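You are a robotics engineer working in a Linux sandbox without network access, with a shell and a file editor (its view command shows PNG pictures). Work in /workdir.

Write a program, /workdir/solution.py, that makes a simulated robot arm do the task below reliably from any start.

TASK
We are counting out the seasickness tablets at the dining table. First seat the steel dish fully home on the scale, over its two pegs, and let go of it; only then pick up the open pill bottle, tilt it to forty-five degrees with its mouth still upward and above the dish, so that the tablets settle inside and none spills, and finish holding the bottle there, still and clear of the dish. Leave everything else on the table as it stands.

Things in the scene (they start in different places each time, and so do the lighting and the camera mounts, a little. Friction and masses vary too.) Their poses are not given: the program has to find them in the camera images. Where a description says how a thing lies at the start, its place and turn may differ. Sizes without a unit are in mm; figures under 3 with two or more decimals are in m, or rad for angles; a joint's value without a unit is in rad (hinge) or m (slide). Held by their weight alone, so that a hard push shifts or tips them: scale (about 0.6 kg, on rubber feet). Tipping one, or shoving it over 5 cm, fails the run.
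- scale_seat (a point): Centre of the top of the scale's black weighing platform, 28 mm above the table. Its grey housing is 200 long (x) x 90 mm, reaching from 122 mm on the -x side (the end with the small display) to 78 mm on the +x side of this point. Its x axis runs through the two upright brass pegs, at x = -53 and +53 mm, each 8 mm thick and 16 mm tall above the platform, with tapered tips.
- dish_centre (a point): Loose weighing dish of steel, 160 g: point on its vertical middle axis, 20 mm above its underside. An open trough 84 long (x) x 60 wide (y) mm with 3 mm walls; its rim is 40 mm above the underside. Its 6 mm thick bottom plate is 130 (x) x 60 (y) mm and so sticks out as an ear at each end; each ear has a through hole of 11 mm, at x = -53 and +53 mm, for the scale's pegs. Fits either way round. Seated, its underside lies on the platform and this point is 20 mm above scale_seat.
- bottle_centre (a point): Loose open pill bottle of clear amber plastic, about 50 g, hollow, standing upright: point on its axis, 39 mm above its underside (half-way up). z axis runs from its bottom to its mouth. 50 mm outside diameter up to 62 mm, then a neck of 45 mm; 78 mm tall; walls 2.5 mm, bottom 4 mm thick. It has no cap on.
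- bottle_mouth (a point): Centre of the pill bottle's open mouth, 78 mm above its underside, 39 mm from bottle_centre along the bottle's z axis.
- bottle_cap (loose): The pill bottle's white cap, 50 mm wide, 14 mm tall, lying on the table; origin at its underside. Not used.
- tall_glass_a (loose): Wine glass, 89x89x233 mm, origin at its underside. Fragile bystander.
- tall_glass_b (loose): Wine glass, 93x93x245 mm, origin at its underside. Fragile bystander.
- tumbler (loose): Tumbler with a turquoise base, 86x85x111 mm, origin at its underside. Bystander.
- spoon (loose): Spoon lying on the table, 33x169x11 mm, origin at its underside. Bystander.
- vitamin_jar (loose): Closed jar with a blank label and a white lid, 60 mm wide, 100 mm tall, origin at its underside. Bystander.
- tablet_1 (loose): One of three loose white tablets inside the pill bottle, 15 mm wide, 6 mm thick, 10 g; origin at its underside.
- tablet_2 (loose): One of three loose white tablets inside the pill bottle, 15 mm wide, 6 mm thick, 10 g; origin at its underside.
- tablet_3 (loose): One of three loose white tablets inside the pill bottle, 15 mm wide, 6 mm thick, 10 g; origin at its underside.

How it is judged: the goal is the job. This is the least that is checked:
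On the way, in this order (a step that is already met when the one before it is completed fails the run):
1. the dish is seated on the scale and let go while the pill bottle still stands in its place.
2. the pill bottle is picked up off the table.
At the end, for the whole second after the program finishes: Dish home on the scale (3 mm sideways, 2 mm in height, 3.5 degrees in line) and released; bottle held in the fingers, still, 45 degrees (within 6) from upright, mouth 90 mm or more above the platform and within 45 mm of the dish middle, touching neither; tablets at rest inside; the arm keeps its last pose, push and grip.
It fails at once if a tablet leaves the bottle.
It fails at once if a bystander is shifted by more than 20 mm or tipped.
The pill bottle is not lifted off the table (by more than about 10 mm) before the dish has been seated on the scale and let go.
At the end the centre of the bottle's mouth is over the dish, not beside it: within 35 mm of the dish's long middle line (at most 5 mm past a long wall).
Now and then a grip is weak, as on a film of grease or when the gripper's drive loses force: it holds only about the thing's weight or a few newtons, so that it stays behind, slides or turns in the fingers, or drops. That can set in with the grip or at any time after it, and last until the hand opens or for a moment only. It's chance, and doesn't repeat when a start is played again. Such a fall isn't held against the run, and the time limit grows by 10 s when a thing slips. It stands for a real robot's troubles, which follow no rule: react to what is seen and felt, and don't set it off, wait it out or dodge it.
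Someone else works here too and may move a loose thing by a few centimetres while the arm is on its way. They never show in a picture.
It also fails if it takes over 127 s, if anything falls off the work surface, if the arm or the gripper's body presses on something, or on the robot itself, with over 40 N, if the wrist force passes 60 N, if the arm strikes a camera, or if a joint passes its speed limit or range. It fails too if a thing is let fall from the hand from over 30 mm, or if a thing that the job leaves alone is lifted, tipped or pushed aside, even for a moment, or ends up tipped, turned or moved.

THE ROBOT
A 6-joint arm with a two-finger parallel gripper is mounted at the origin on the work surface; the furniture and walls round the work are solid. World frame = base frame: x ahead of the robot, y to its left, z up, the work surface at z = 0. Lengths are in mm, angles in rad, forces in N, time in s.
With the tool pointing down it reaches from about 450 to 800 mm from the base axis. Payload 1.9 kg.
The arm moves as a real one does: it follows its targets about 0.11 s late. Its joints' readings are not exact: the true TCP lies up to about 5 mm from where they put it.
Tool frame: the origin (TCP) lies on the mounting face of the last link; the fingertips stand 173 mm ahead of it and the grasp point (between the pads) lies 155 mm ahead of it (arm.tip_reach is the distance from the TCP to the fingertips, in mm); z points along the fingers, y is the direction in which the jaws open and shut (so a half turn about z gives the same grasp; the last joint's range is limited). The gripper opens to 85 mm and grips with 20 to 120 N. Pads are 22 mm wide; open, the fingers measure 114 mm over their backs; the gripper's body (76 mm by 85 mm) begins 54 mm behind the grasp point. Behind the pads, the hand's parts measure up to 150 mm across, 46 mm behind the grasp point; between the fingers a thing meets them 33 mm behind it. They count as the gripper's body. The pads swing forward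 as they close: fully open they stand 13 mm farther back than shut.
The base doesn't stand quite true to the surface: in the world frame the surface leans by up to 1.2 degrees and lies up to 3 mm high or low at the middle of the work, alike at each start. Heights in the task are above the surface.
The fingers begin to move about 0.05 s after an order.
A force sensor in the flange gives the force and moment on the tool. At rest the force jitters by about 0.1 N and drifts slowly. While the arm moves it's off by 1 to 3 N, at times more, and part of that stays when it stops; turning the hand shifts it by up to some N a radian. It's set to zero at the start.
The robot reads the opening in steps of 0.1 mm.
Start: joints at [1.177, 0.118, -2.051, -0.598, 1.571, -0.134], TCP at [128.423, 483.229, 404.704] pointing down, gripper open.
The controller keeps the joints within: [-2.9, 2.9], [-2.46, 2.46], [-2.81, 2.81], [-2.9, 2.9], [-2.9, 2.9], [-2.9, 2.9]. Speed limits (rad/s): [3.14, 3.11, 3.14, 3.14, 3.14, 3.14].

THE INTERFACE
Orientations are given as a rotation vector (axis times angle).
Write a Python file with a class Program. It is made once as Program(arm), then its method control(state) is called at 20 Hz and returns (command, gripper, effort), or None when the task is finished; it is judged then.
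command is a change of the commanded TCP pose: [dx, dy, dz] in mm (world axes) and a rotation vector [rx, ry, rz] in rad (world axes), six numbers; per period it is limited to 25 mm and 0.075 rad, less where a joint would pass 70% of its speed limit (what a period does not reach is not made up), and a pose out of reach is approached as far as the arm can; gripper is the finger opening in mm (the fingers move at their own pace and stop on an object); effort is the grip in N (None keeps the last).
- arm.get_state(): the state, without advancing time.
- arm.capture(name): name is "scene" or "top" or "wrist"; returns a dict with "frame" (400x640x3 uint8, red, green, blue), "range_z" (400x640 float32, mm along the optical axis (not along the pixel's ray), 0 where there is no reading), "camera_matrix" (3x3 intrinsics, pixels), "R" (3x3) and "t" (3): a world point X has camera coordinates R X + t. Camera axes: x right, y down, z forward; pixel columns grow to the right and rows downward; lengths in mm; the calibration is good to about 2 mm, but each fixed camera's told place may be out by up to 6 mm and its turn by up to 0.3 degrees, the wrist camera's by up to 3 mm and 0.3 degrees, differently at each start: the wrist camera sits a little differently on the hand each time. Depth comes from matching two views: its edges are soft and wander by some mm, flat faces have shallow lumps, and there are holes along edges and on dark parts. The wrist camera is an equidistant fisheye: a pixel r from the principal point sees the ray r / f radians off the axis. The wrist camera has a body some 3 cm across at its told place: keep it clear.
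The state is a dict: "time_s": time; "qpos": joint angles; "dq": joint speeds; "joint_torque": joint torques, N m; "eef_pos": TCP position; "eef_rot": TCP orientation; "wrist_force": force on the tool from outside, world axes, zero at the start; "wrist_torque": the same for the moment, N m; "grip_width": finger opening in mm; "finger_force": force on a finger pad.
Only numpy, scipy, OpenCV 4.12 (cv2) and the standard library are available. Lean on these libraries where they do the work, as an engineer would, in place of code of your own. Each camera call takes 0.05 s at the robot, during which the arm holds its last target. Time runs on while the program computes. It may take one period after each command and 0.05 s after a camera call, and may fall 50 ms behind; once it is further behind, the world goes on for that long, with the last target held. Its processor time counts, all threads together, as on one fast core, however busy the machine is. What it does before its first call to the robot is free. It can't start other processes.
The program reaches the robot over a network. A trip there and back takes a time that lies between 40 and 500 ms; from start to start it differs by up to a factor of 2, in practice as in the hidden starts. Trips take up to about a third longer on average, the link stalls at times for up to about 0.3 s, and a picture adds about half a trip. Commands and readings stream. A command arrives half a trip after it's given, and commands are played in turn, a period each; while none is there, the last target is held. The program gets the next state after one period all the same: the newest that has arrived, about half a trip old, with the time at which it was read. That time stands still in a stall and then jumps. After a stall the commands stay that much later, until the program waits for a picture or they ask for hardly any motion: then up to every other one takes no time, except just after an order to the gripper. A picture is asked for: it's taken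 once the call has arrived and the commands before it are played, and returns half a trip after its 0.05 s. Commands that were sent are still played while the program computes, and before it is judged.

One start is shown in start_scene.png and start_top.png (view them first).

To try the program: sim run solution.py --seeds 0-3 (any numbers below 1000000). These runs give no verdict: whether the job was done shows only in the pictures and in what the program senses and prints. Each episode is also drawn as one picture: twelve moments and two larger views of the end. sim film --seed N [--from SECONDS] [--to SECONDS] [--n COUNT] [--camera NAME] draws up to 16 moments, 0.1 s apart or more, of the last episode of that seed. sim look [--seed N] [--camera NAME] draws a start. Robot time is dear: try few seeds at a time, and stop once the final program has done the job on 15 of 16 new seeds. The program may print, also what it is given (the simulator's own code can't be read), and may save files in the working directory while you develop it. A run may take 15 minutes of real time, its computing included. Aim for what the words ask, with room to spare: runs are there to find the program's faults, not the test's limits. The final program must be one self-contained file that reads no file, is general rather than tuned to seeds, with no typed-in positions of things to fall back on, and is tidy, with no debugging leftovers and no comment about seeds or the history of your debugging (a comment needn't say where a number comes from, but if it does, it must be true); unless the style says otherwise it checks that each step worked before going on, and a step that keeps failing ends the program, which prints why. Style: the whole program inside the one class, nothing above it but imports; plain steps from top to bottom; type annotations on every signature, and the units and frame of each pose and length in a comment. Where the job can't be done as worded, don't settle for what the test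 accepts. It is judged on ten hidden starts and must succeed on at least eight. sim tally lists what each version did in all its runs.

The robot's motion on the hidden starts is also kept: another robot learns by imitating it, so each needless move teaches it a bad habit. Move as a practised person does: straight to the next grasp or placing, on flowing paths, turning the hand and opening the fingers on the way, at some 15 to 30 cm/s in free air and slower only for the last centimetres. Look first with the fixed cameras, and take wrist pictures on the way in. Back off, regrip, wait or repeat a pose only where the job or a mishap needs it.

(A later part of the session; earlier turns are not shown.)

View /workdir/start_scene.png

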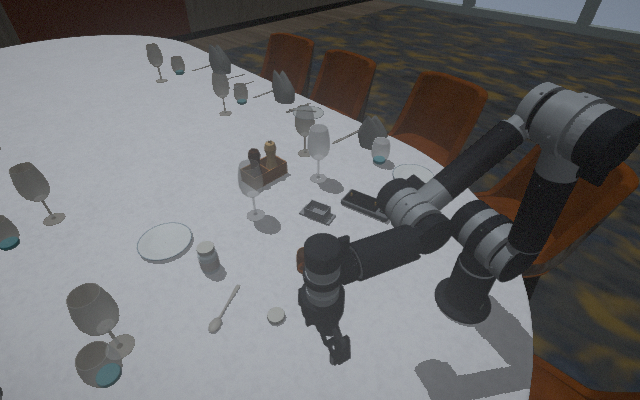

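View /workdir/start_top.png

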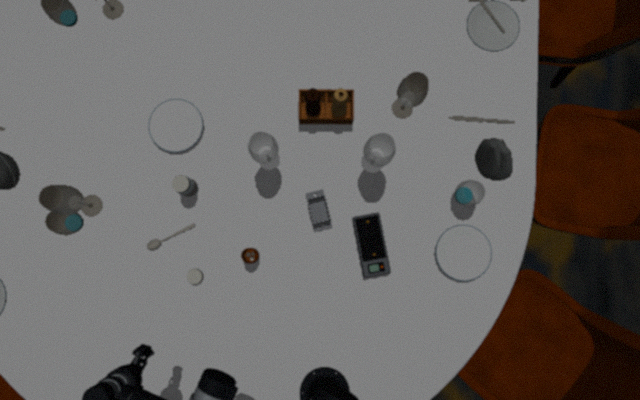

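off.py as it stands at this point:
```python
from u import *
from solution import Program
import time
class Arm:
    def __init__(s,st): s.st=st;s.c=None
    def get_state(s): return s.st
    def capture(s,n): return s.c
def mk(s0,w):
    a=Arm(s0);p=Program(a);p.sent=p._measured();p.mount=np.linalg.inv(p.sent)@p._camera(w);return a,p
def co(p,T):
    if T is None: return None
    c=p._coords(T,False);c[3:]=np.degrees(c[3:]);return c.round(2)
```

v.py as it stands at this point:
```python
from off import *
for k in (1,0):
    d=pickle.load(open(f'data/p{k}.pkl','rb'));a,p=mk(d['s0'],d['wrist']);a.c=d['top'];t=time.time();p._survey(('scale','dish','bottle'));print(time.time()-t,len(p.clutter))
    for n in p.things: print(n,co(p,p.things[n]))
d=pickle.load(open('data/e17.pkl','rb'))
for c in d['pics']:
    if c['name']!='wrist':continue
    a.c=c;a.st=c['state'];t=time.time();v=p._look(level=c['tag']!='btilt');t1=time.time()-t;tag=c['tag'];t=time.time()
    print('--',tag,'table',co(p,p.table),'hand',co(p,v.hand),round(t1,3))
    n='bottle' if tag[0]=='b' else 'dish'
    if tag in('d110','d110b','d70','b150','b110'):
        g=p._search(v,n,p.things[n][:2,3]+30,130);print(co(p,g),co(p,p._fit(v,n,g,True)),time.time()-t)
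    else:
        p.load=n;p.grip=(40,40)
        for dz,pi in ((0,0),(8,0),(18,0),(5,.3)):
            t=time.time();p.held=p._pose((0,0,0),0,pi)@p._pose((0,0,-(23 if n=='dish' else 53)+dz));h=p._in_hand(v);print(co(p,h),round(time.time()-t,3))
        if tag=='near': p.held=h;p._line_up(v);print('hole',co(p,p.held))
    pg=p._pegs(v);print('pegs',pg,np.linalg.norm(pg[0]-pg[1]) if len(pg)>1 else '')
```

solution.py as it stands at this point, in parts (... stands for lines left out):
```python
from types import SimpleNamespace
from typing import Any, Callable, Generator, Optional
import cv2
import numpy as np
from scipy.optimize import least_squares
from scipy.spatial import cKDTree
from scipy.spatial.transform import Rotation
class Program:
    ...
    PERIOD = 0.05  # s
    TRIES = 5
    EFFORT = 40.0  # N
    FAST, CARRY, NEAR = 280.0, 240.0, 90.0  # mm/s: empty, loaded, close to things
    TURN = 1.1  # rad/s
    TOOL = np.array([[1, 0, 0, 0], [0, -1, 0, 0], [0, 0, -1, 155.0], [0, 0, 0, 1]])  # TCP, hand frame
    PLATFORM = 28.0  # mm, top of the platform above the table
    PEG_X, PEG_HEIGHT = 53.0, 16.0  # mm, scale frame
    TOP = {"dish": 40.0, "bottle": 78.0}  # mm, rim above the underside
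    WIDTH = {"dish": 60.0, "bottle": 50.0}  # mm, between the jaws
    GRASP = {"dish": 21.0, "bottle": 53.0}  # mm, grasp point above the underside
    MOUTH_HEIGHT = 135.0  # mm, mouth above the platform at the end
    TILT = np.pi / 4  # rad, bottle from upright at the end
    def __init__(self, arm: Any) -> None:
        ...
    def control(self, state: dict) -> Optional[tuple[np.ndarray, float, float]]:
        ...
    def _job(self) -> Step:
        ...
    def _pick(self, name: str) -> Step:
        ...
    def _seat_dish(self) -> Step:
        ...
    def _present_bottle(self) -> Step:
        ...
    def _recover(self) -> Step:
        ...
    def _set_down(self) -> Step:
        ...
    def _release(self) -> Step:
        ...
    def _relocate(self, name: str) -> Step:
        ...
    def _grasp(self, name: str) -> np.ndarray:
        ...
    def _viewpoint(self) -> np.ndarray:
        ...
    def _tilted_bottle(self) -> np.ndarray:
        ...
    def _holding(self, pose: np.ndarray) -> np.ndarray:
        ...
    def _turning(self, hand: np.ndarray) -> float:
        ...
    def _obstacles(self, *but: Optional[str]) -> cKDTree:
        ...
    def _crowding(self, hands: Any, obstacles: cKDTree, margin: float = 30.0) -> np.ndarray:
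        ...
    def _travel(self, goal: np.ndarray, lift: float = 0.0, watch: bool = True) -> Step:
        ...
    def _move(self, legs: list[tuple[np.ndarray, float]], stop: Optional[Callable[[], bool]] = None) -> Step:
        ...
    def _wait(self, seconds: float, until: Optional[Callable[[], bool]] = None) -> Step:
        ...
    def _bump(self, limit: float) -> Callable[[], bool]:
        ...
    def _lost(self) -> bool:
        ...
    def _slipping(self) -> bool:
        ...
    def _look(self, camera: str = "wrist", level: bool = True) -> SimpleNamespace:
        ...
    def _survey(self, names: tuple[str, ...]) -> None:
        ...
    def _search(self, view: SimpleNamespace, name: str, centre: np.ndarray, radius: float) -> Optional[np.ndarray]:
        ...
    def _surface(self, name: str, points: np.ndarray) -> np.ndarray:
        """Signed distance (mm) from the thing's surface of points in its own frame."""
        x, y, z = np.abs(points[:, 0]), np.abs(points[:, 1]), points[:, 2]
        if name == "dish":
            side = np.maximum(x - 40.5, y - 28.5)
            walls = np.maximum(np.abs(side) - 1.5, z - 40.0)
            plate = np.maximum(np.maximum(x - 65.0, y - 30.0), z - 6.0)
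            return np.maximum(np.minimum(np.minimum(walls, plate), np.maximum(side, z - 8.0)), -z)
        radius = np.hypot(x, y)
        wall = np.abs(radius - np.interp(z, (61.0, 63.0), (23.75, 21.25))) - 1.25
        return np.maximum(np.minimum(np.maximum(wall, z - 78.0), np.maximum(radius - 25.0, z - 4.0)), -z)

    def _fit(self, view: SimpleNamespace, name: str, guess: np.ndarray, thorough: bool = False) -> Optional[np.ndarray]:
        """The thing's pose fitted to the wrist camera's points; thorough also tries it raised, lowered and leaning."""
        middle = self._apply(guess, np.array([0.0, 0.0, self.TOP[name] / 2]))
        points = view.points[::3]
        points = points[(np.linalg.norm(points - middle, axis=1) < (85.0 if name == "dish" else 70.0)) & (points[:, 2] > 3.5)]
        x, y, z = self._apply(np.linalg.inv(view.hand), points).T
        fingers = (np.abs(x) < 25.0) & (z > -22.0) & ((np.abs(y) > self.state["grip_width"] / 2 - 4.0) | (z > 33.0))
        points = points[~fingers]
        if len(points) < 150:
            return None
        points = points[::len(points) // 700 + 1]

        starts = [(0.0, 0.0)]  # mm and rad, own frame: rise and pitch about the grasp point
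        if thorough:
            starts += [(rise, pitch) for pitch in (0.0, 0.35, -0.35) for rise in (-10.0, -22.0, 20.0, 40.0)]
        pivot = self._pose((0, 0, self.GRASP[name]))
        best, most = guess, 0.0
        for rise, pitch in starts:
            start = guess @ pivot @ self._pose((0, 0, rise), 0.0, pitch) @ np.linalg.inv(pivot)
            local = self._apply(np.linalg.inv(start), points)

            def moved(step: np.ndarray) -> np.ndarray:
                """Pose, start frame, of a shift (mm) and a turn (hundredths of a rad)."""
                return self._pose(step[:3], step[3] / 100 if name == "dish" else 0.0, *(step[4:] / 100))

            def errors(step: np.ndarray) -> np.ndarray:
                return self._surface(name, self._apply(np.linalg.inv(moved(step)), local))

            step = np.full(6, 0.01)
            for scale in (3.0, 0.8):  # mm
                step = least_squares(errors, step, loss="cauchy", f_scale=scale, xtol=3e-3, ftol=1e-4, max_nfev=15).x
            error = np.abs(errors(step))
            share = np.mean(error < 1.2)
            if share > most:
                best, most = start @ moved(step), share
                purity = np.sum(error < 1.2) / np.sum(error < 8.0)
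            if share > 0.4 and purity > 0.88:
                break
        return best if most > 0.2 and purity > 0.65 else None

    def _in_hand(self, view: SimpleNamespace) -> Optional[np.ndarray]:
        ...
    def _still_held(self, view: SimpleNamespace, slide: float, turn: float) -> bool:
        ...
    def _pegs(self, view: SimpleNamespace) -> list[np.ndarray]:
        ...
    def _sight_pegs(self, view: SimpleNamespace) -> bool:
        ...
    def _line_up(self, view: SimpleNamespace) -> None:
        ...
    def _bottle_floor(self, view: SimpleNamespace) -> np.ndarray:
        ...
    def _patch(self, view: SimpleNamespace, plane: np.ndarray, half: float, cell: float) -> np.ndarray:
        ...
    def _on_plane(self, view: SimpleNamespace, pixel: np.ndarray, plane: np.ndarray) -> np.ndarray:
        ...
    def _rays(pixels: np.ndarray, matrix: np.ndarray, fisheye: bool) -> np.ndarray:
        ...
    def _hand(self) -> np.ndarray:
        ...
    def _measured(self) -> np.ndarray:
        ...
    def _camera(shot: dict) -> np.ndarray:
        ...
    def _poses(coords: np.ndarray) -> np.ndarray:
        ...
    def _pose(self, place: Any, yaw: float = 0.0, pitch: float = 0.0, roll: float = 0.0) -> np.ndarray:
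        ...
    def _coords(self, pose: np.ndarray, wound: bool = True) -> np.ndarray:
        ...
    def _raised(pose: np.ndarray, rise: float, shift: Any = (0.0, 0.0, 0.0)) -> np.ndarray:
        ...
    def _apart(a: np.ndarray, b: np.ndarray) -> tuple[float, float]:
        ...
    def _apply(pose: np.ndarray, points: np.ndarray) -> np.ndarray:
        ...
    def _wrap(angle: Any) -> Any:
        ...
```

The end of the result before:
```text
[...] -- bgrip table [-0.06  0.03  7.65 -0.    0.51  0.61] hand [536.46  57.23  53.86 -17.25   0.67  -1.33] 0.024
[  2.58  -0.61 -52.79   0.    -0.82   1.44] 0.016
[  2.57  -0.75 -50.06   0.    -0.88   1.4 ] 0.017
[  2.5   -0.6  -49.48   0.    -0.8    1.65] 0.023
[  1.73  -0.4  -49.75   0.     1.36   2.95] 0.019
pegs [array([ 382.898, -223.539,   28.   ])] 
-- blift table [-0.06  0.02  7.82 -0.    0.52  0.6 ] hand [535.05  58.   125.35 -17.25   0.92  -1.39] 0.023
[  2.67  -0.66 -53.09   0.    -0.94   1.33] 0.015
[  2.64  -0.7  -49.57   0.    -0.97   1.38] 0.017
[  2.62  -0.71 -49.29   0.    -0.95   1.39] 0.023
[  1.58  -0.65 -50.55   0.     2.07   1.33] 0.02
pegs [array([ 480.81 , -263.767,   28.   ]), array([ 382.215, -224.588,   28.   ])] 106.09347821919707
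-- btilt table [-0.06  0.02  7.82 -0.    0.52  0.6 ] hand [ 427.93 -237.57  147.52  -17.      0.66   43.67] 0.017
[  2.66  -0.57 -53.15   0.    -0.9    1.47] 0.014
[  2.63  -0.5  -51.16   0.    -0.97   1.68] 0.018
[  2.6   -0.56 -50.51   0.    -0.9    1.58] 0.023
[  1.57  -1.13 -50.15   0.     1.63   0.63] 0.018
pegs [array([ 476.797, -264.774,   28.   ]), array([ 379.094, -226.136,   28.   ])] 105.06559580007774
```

```bash
cd /workdir; cat > v.py <<'E'
from off import *
d=pickle.load(open('data/p0.pkl','rb'));a,p=mk(d['s0'],d['wrist']);a.c=d['top'];p._survey(('scale','dish','bottle'))
d=pickle.load(open('data/e17.pkl','rb'))
for c in d['pics']:
    if c['name']!='wrist':continue
    a.c=c;a.st=c['state'];v=p._look();tag=c['tag']
    if tag in('d110','d70','grip'):
        L=p._apply(np.linalg.inv(p._pose((569.27,248.74,0),np.radians(16.35))),v.points);x,y,z=L.T
        print(tag,'ear',np.median(z[(abs(x-55)<7)&(abs(abs(y)-18)<8)]),'floor',[np.median(z[(abs(x-k)<7)&(abs(y)<20)]) for k in (-25,0,20)],'rim',np.percentile(z[(abs(x-40.5)<1)&(abs(y)<25)&(z>30)],[50,80]),'tab',np.median(z[(abs(x-75)<7)&(abs(y)<20)]))
    if tag in('b150','b110','bgrip'):
        L=v.points-(539.2,59.2,0);r=np.hypot(L[:,0],L[:,1]);z=L[:,2];m=(abs(r-21.25)<1.6)&(z>55)&(z<85);print(tag,m.sum(),np.percentile(z[m],[80,90,95,98]))
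    if tag in ('side','near'):
        L=p._apply(np.linalg.inv(p._pose((428.8,-244.4,0),np.radians(-21.8))),v.points);x,y,z=L.T
        print(tag,np.percentile(z[(abs(x)<67)&(abs(y)<35)&(z<40)],[25,50,75]))
E
OMP_NUM_THREADS=1 python3 v.py
```

```text
d110 ear 5.883173996496879 floor [np.float64(8.936402882068506), np.float64(8.969528396830597), np.float64(189.67481217468395)] rim [39.485 40.095] tab -0.07227588637238114
d70 ear 5.947228784435538 floor [np.float64(9.010243633994364), np.float64(8.99825654206417), np.float64(146.26836145936335)] rim [39.753 40.328] tab -0.03870360583744059
grip ear 6.266277301761292 floor [np.float64(9.157129927932942), np.float64(9.22575786261686), np.float64(98.1421939951243)] rim [39.842 40.551] tab 0.018842447028447395
side [27.883 28.324 28.789]
near [27.897 28.394 28.904]
b150 1082 [77.27  77.885 78.25  78.581]
b110 1901 [77.299 77.932 78.328 78.659]
bgrip 2416 [77.056 78.456 81.267 83.484]
```

```bash
cd /workdir; python3 - <<'E'
t=open('solution.py').read()
t=t.replace("np.maximum(side, z - 8.0)","np.maximum(side, z - 9.0)")
t=t.replace('''        points = view.points[::3]
        points = points[(np.linalg.norm(points - middle, axis=1) < (85.0 if name == "dish" else 70.0)) & (points[:, 2] > 3.5)]
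''','''        points = view.points[view.points[:, 2] > 3.5]
        points = points[np.linalg.norm(points - middle, axis=1) < (85.0 if name == "dish" else 70.0)]
''')
t=t.replace('''        points = points[::len(points) // 700 + 1]
''','''        sample = points[::len(points) // 700 + 1]
''').replace("local = self._apply(np.linalg.inv(start), points)","local = self._apply(np.linalg.inv(start), sample)")
t=t.replace('''        return best if most > 0.2 and purity > 0.65 else None
''','''        if most < 0.2 or purity < 0.65:
            return None

        if name == "bottle":  # its smooth side says little about its height; its rim does
            x, y, z = self._apply(np.linalg.inv(best), points).T
            neck = z[(np.abs(np.hypot(x, y) - 21.25) < 1.6) & (z > 55.0) & (z < 95.0)]
            if len(neck) > 100:
                best = best @ self._pose((0, 0, np.percentile(neck, 90) - self.TOP[name]))
        return best
''').replace("best, most = guess, 0.0","best, most, purity = guess, 0.0, 0.0")
open('solution.py','w').write(t)
E
cat > devtail.py <<'E'

import pickle as _pk, os as _os, time as _tm
_Base=Program
class _Arm:
    def __init__(s,arm,o): s.a=arm;s.o=o
    def get_state(s): return s.a.get_state()
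    def capture(s,n):
        c=s.a.capture(n);c=dict(c);c['name']=n;c['state']=s.a.get_state();s.o.pics.append(c)
        _pk.dump(c,open(f'{s.o.dir}/pic{len(s.o.pics):02d}.pkl','wb'));return c
class Program(_Base):
    def __init__(s,arm):
        s.pics=[];s.dir='/workdir/runs/%d_%d'%(_tm.time()*10,_os.getpid());_os.makedirs(s.dir);print(s.dir);s.f=open(s.dir+'/log.pkl','wb')
        super().__init__(_Arm(arm,s))
    def co(s,T):
        if T is None: return None
        c=s._coords(T,False);c[3:]=np.degrees(c[3:]);return ' '.join('%.1f'%v for v in c)
    def say(s,*a): print('%5.1f'%s.state['time_s'],*a)
    def control(s,state):
        r=super().control(state);_pk.dump((state,s.sent,s.table,s.opening,s.load),s.f);s.f.flush();return r
    def _survey(s,n):
        super()._survey(n);s.say('survey',{k:s.co(v) for k,v in s.things.items()})
    def _fit(s,view,name,guess,thorough=False):
        r=super()._fit(view,name,guess,thorough)
        s.say('fit',name,s.co(r if r is None or not s.load else np.linalg.inv(view.hand)@r),'(in hand)' if s.load else '');return r
    def _line_up(s,v):
        a,b=s.things['scale'],s.held;super()._line_up(v);s.say('lineup peg',(s.things['scale']-a)[:2,3].round(2),'hole',(s.held-b)[:2,3].round(2),'scale',s.co(s.things['scale']))
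    def _release(s):
        s.say('release: z %.1f'%((np.linalg.inv(s.table)@s._measured()@s.held)[2,3]),'F',np.round(s.state['wrist_force'],1),'grip',np.round(s.grip,1));yield from super()._release()
    def _travel(s,goal,*a,**k):
        hs=[];g=super()._travel(goal,*a,**k);ob=s._obstacles(s.load)
        s.say('travel',s.co(goal))
        try:
            while True: c=next(g);yield c
        except StopIteration as e: return e.value
E
cat > dev.sh <<'E'
cat solution.py devtail.py > dev.py; sim run dev.py --seeds $1
E
OMP_NUM_THREADS=1 sh dev.sh 0-1
```

```text
seed 0: ran (25.86 s, 0.65 s of it while the program computed)
  peaks (forces smoothed over 0.04 s; joint_speed as a share of its limit): {'wrist_N': 7.04, 'joint_speed': 0.32}
  printed:
    /workdir/runs/17992141910_1357
      0.9 survey {'scale': '430.7 -241.5 28.0 -20.0 0.0 0.0', 'dish': '572.0 255.0 0.0 15.0 0.0 0.0', 'bottle': '542.0 63.0 0.0 -90.0 0.0 0.0'}
      0.9 travel 572.0 255.0 68.0 15.0 0.0 0.0
      5.2 fit dish 569.7 249.1 -0.1 16.5 -0.0 0.2 
      6.9 travel 445.2 -113.8 99.0 -20.0 0.0 0.0
      9.8 fit dish 0.0 -2.0 -21.4 0.2 0.2 -0.1 (in hand)
     11.6 fit dish 0.1 -2.1 -21.4 0.2 0.1 -0.3 (in hand)
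     11.6 lineup peg [-1.63  0.38] hole [0.03 0.1 ] scale 427.5 -243.9 28.0 -21.7 0.0 0.0
     13.9 release: z 28.6 F [ 4.1 -7.7 -1.9] grip [59.5 46.3]
     14.9 fit dish 430.6 -245.2 28.3 -21.8 -0.0 -0.1 
     14.9 travel 542.0 63.0 106.0 -20.0 0.0 0.0
     17.5 fit bottle 539.1 59.4 -0.0 -90.0 -0.1 -0.1 
     20.5 fit bottle -0.6 -1.3 -54.4 -70.0 0.6 0.3 (in hand)
     20.5 travel 423.5 -258.9 145.0 -29.7 0.0 -45.6
     23.5 fit bottle -0.5 -1.4 -54.3 -70.0 0.3 0.2 (in hand)
     24.3 fit bottle -0.6 -1.4 -54.3 -70.0 0.3 0.1 (in hand)
    Done: the dish is seated and the bottle is held tilted above it.
seed 1: stopped at 39.08 s: the force at the wrist passed 60 N (39.08 s, 1.53 s of it while the program computed)
  peaks (forces smoothed over 0.04 s; joint_speed as a share of its limit): {'wrist_N': 61.32, 'joint_speed': 0.26}
  printed:
    /workdir/runs/17992141912_1358
      1.1 survey {'scale': '553.7 319.5 28.0 20.0 0.0 0.0', 'dish': '620.0 -159.0 0.0 5.0 0.0 0.0', 'bottle': '479.0 -93.0 0.0 -90.0 0.0 0.0'}
      1.1 travel 620.0 -159.0 68.0 5.0 0.0 0.0
      6.7 fit dish 623.7 -164.8 -0.1 3.9 0.0 0.2 
      8.5 travel 568.2 191.8 99.0 20.0 0.0 0.0
     11.9 fit dish -0.4 1.1 -22.0 -0.0 0.1 -0.2 (in hand)
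     13.8 fit dish -0.4 1.3 -22.0 0.1 -0.0 -0.1 (in hand)
     13.8 lineup peg [0.96 1.53] hole [-0.06 -0.19] scale 561.9 313.5 28.0 21.1 0.0 0.0
     16.3 release: z 28.7 F [-3.8 -0.3 -1.6] grip [59.5 46. ]
     17.5 fit dish 566.1 311.9 28.2 20.9 -0.1 -0.1 
    The dish is not home on the scale.
     17.5 travel 565.9 312.0 96.2 20.9 -0.1 -0.1
     18.9 fit dish 566.3 311.7 28.1 20.9 0.1 -0.6 
     21.1 travel 579.0 186.1 99.0 21.1 0.0 0.0
     22.9 fit dish -1.0 1.4 -22.3 -0.1 0.1 0.2 (in hand)
     24.8 fit dish -1.0 1.4 -22.2 -0.2 0.0 0.6 (in hand)
     24.8 lineup peg [0.98 1.65] hole [-2.98  0.04] scale 561.2 312.0 28.0 20.9 0.0 0.0
     27.3 release: z 28.6 F [-3.4 -0.4 -2.1] grip [59.5 44.3]
     28.5 fit dish 565.6 310.3 28.1 21.0 -0.1 -0.4 
    The dish is not home on the scale.
     28.5 travel 565.4 310.6 96.1 21.0 -0.1 -0.4
     30.0 fit dish 563.3 308.9 28.1 21.4 0.0 -0.3 
     31.9 travel 577.6 184.5 99.0 20.9 0.0 0.0
    The dish slipped.
     33.3 fit dish 0.8 1.5 -34.7 -0.5 -0.1 0.6 (in hand)
     33.3 travel 572.0 193.1 59.7 21.1 0.1 -0.6
     34.7 fit dish 0.8 1.5 -34.7 -0.3 -0.2 0.4 (in hand)
     35.9 release: z 3.3 F [-3.5 -0.6 -1.4] grip [59.5 44.3]
     36.5 travel 572.3 194.4 68.0 20.6 0.0 0.0
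     37.8 fit dish 572.7 194.2 -0.2 20.3 -0.0 0.1 
seed 0 drawn, picture: /workdir/pics/film_6_0.png
seed 1 drawn, picture: /workdir/pics/film_6_1.png
2 run
```

```bash
cd /workdir; cat > show.py <<'E'
from off import *
import sys,glob
def pics(r): return [pickle.load(open(f,'rb')) for f in sorted(glob.glob(f'runs/*{r}/pic*.pkl'))]
def log(r):
    f=open(glob.glob(f'runs/*{r}/log.pkl')[0],'rb');L=[]
    try:
        while 1:L.append(pickle.load(f))
    except EOFError: return L
def trace(r,t0,t1,step=1):
    P=pics(r);a,p=mk(P[0]['state'],P[0])
    for st,sent,tab,op,load in log(r)[::step]:
        if t0<=st['time_s']<=t1:
            p.state=st;I=np.linalg.inv(tab);print('%.2f'%st['time_s'],co(p,I@sent)[:4].round(1),co(p,I@p._measured())[:4].round(1),st['wrist_force'].round(1),op,round(st['grip_width'],1),round(st['finger_force'],1))
def sheet(r,sel=None,crop=None,out='a.png',n=4,z=1):
    ims=[]
    for i,c in enumerate(pics(r)):
        if (sel is None and i<2) or (sel and i not in sel): continue
        a=c['frame'][...,::-1].copy()
        if crop: a=cv2.resize(a[crop[0]:crop[1],crop[2]:crop[3]],None,fx=z,fy=z)
        cv2.putText(a,'%d %.1f'%(i,c['state']['time_s']),(5,20),0,.7,(0,0,255),2);ims.append(a)
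    cv2.imwrite(out,grid(ims,n))
E
python3 -c "
from show import *
sheet('_1358',None,(70,350,110,450),n=4,z=1.4);trace('_1358',13.5,17.6,2);trace('_1358',29.9,33,2);trace('_1358',37.5,40,2)"
```

View /workdir/a.png

View /workdir/pics/film_6_1.png

```text
13.93 [539.6 302.7  75.5  21.2] [539.5 302.6  76.1  21.2] [-3.4 -0.5 -2.2] 35.0 59.5 45.8
14.03 [541.6 303.5  75.1  21.2] [539.5 302.6  76.1  21.2] [-3.  -1.1 -2.2] 35.0 59.5 45.8
14.12 [546.  305.4  74.3  21.1] [539.5 302.6  76.1  21.2] [-3.3 -0.9 -2.1] 35.0 59.5 45.8
14.22 [551.9 308.   73.1  21.1] [539.5 302.6  76.1  21.2] [-3.2 -0.8 -2.5] 35.0 59.5 45.8
14.32 [557.5 310.4  71.9  21.1] [539.5 302.6  76.1  21.2] [-3.7 -1.  -2.2] 35.0 59.5 45.8
14.42 [561.2 312.   70.6  21.1] [539.7 302.7  76.3  21.2] [-3.9 -0.8 -2.5] 35.0 59.5 45.8
14.51 [562.5 312.5  69.2  21. ] [541.  303.3  76.7  21.2] [-3.8 -0.2 -2.4] 35.0 59.5 45.8
14.62 [562.7 312.6  67.8  21. ] [544.7 304.8  76.7  21.1] [-4.  -0.4 -1.8] 35.0 59.5 45.8
14.72 [562.7 312.6  66.4  21. ] [549.9 307.1  75.   21.1] [-4.  -0.7 -1.8] 35.0 59.5 45.8
14.82 [562.7 312.6  65.   21. ] [555.6 309.5  73.4  21.1] [-3.4 -1.  -1.5] 35.0 59.5 45.8
14.91 [562.7 312.6  63.6  21. ] [559.6 311.1  72.1  21.1] [-3.7 -0.6 -1.4] 35.0 59.5 45.8
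15.01 [562.7 312.6  62.1  21. ] [562.3 312.2  70.6  21. ] [-3.4 -1.2 -1.6] 35.0 59.5 45.8
15.12 [562.7 312.6  60.4  21. ] [562.8 312.4  68.9  21. ] [-4.1 -0.7 -1.6] 35.0 59.5 45.8
15.21 [562.7 312.6  58.4  21. ] [562.3 312.3  67.2  21. ] [-3.8 -0.9 -2. ] 35.0 59.5 45.8
15.32 [562.7 312.6  56.3  21. ] [562.3 312.3  65.5  21. ] [-3.3 -0.6 -2. ] 35.0 59.5 45.8
15.42 [562.7 312.6  54.1  21. ] [562.7 312.4  64.6  21. ] [-3.2 -0.8 -1.5] 35.0 59.5 45.8
15.52 [562.7 312.6  52.   21. ] [562.9 312.5  63.4  21. ] [-3.3 -0.5 -1.7] 35.0 59.5 45.8
15.62 [562.7 312.6  50.4  21. ] [563.1 312.6  62.   21. ] [-3.6 -0.7 -1.7] 35.0 59.5 45.8
15.70 [562.7 312.6  49.7  21. ] [563.3 312.6  60.7  21. ] [-3.7 -1.1 -2. ] 35.0 59.5 45.8
15.82 [562.7 312.6  49.5  21. ] [563.4 312.6  58.5  21. ] [-3.4 -0.5 -2.2] 35.0 59.5 45.8
15.91 [562.7 312.6  49.5  21. ] [563.4 312.9  56.6  21. ] [-3.7  0.1 -1.8] 35.0 59.5 45.8
16.02 [562.7 312.6  49.5  21. ] [563.3 313.1  54.3  21.1] [-3.5 -0.7 -1.3] 35.0 59.5 45.8
16.12 [562.7 312.6  49.5  21. ] [563.3 313.1  52.3  21.1] [-3.7 -0.8 -1.9] 35.0 59.5 45.8
16.22 [562.7 312.6  49.5  21. ] [563.3 313.   51.   21.1] [-3.6 -1.  -1.6] 35.0 59.5 45.8
16.32 [562.7 312.6  49.5  21. ] [563.4 313.1  50.6  21.1] [-3.3 -0.5 -1.5] 78.0 59.5 45.8
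16.42 [562.7 312.6  49.5  21. ] [563.4 313.1  50.6  21.1] [-3.4 -0.3 -1.8] 78.0 59.5 45.8
16.51 [562.7 312.6  49.5  21. ] [563.2 313.   50.4  21.1] [-3.7 -0.8 -1.7] 78.0 59.5 45.8
16.62 [562.7 312.6  49.5  21. ] [563.  312.9  50.2  21.1] [-3.4 -0.1 -1.4] 78.0 59.5 45.8
16.72 [562.7 312.6  49.5  21. ] [562.9 312.9  50.2  21.1] [-3.5 -0.1 -1.4] 78.0 59.5 45.8
16.82 [562.7 312.6  49.8  21. ] [563.  312.9  50.4  21.1] [-3.7 -0.7  0.4] 85.0 71.1 0.0
30.27 [565.1 310.5  94.5  21. ] [565.5 310.7  96.4  21. ] [-3.5 -0.3 -0. ] 85.0 85.0 0.0
30.37 [564.4 310.   90.1  21.2] [565.5 310.7  96.4  21. ] [-3.5 -0.5  0. ] 85.0 85.0 0.0
30.46 [563.7 309.5  82.6  21.3] [565.6 310.7  96.4  21. ] [-3.8 -0.2 -0.2] 85.0 85.0 0.0
30.57 [563.3 309.2  73.7  21.4] [565.6 310.7  96.4  21. ] [-3.7 -0.5 -0.1] 85.0 85.0 0.0
30.67 [563.2 309.2  64.8  21.4] [565.6 310.7  96.4  21. ] [-3.4 -0.3 -0.2] 85.0 85.0 0.0
30.77 [563.2 309.1  56.7  21.4] [565.6 310.7  96.4  21. ] [-3.8 -0.2 -0.5] 85.0 85.0 0.0
30.86 [563.3 309.1  51.4  21.4] [566.2 310.9  96.   21.1] [-3.4 -0.4  0.6] 85.0 85.0 0.0
30.96 [563.3 309.1  49.4  21.4] [566.3 310.8  91.1  21.3] [-2.8 -0.6  0.4] 85.0 85.0 0.0
31.06 [563.3 309.1  49.1  21.4] [564.6 309.9  80.9  21.4] [-3.7 -0.4  0.2] 85.0 85.0 0.0
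31.16 [563.3 309.1  49.1  21.4] [563.6 309.3  70.5  21.4] [-3.7 -0.8 -0.5] 35.0 85.0 0.0
31.25 [563.3 309.1  49.1  21.4] [563.5 309.2  62.1  21.4] [-3.1 -0.1  0.4] 35.0 85.0 0.0
31.36 [563.3 309.1  49.1  21.4] [563.3 309.   54.2  21.4] [-3.4 -0.6  0.6] 35.0 85.0 0.0
31.46 [563.3 309.1  49.1  21.4] [563.3 308.9  50.3  21.4] [-3.4 -0.3  0.5] 35.0 85.0 0.0
31.56 [563.3 309.1  49.1  21.4] [563.5 309.   49.5  21.4] [-3.2 -0.6  0.6] 35.0 85.0 0.0
31.67 [563.3 309.1  49.1  21.4] [563.6 309.   49.7  21.4] [-3.8 -0.7  0.1] 35.0 72.8 0.0
31.76 [563.3 309.1  49.1  21.4] [563.6 309.3  49.8  21.4] [-9.6  5.1 12.3] 35.0 59.9 11.6
31.86 [563.3 309.1  49.1  21.4] [563.7 309.5  50.   21.4] [-7.  -0.8  5.6] 35.0 59.5 44.3
31.96 [563.3 309.1  49.9  21.4] [563.7 309.6  50.   21.4] [-6.2  3.7  3.8] 35.0 59.5 43.2
32.05 [563.3 309.   54.3  21.4] [563.6 309.6  50.   21.4] [-5.6  2.1 -0.5] 35.0 59.8 20.4
32.16 [563.6 306.5  63.2  21.4] [563.6 309.6  49.9  21.4] [-5.6  1.7 -0.7] 35.0 59.9 14.9
32.26 [564.7 296.9  72.8  21.4] [563.6 309.6  49.9  21.4] [-5.4  2.1 -0.9] 35.0 59.9 14.8
32.36 [566.8 278.8  79.7  21.3] [563.6 309.5  49.9  21.4] [-4.9  2.3  0.9] 35.0 59.9 14.7
32.46 [569.4 256.1  84.7  21.2] [563.6 309.5  49.9  21.4] [-5.   2.5  0.5] 35.0 59.9 14.7
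32.56 [572.1 232.7  89.4  21.1] [563.2 309.4  50.   21.4] [-3.8  2.3 -1.7] 35.0 59.9 14.1
37.94 [572.3 194.3  66.4  20.6] [572.8 194.5  69.1  20.6] [-3.6 -0.4 -0. ] 85.0 85.0 0.0
38.03 [572.4 194.3  61.9  20.5] [572.8 194.5  69.1  20.6] [-3.4 -0.9 -0.2] 85.0 85.0 0.0
38.13 [572.6 194.2  54.3  20.4] [572.8 194.5  69.1  20.6] [-3.2 -0.3 -0.5] 85.0 85.0 0.0
38.24 [572.7 194.1  45.4  20.4] [572.8 194.5  69.1  20.6] [-3.4 -0.5 -0.3] 85.0 85.0 0.0
38.33 [572.7 194.1  36.4  20.3] [572.8 194.5  69.1  20.6] [-3.7 -0.2 -0. ] 85.0 85.0 0.0
38.44 [572.7 194.1  28.4  20.3] [572.7 194.5  68.7  20.6] [-3.6  0.2  0.4] 85.0 85.0 0.0
38.54 [572.7 194.1  23.1  20.3] [572.2 194.4  65.5  20.5] [-2.7 -0.2  0.3] 85.0 85.0 0.0
38.65 [572.7 194.1  21.1  20.3] [572.9 194.4  59.2  20.4] [-3.   0.1  0.6] 85.0 85.0 0.0
38.73 [572.7 194.1  20.8  20.3] [572.9 194.2  51.8  20.4] [-3.4 -0.4  0.7] 85.0 85.0 0.0
38.84 [572.7 194.1  20.8  20.3] [572.6 194.   41.4  20.3] [-3.7 -1.2  0.2] 35.0 85.0 0.0
```

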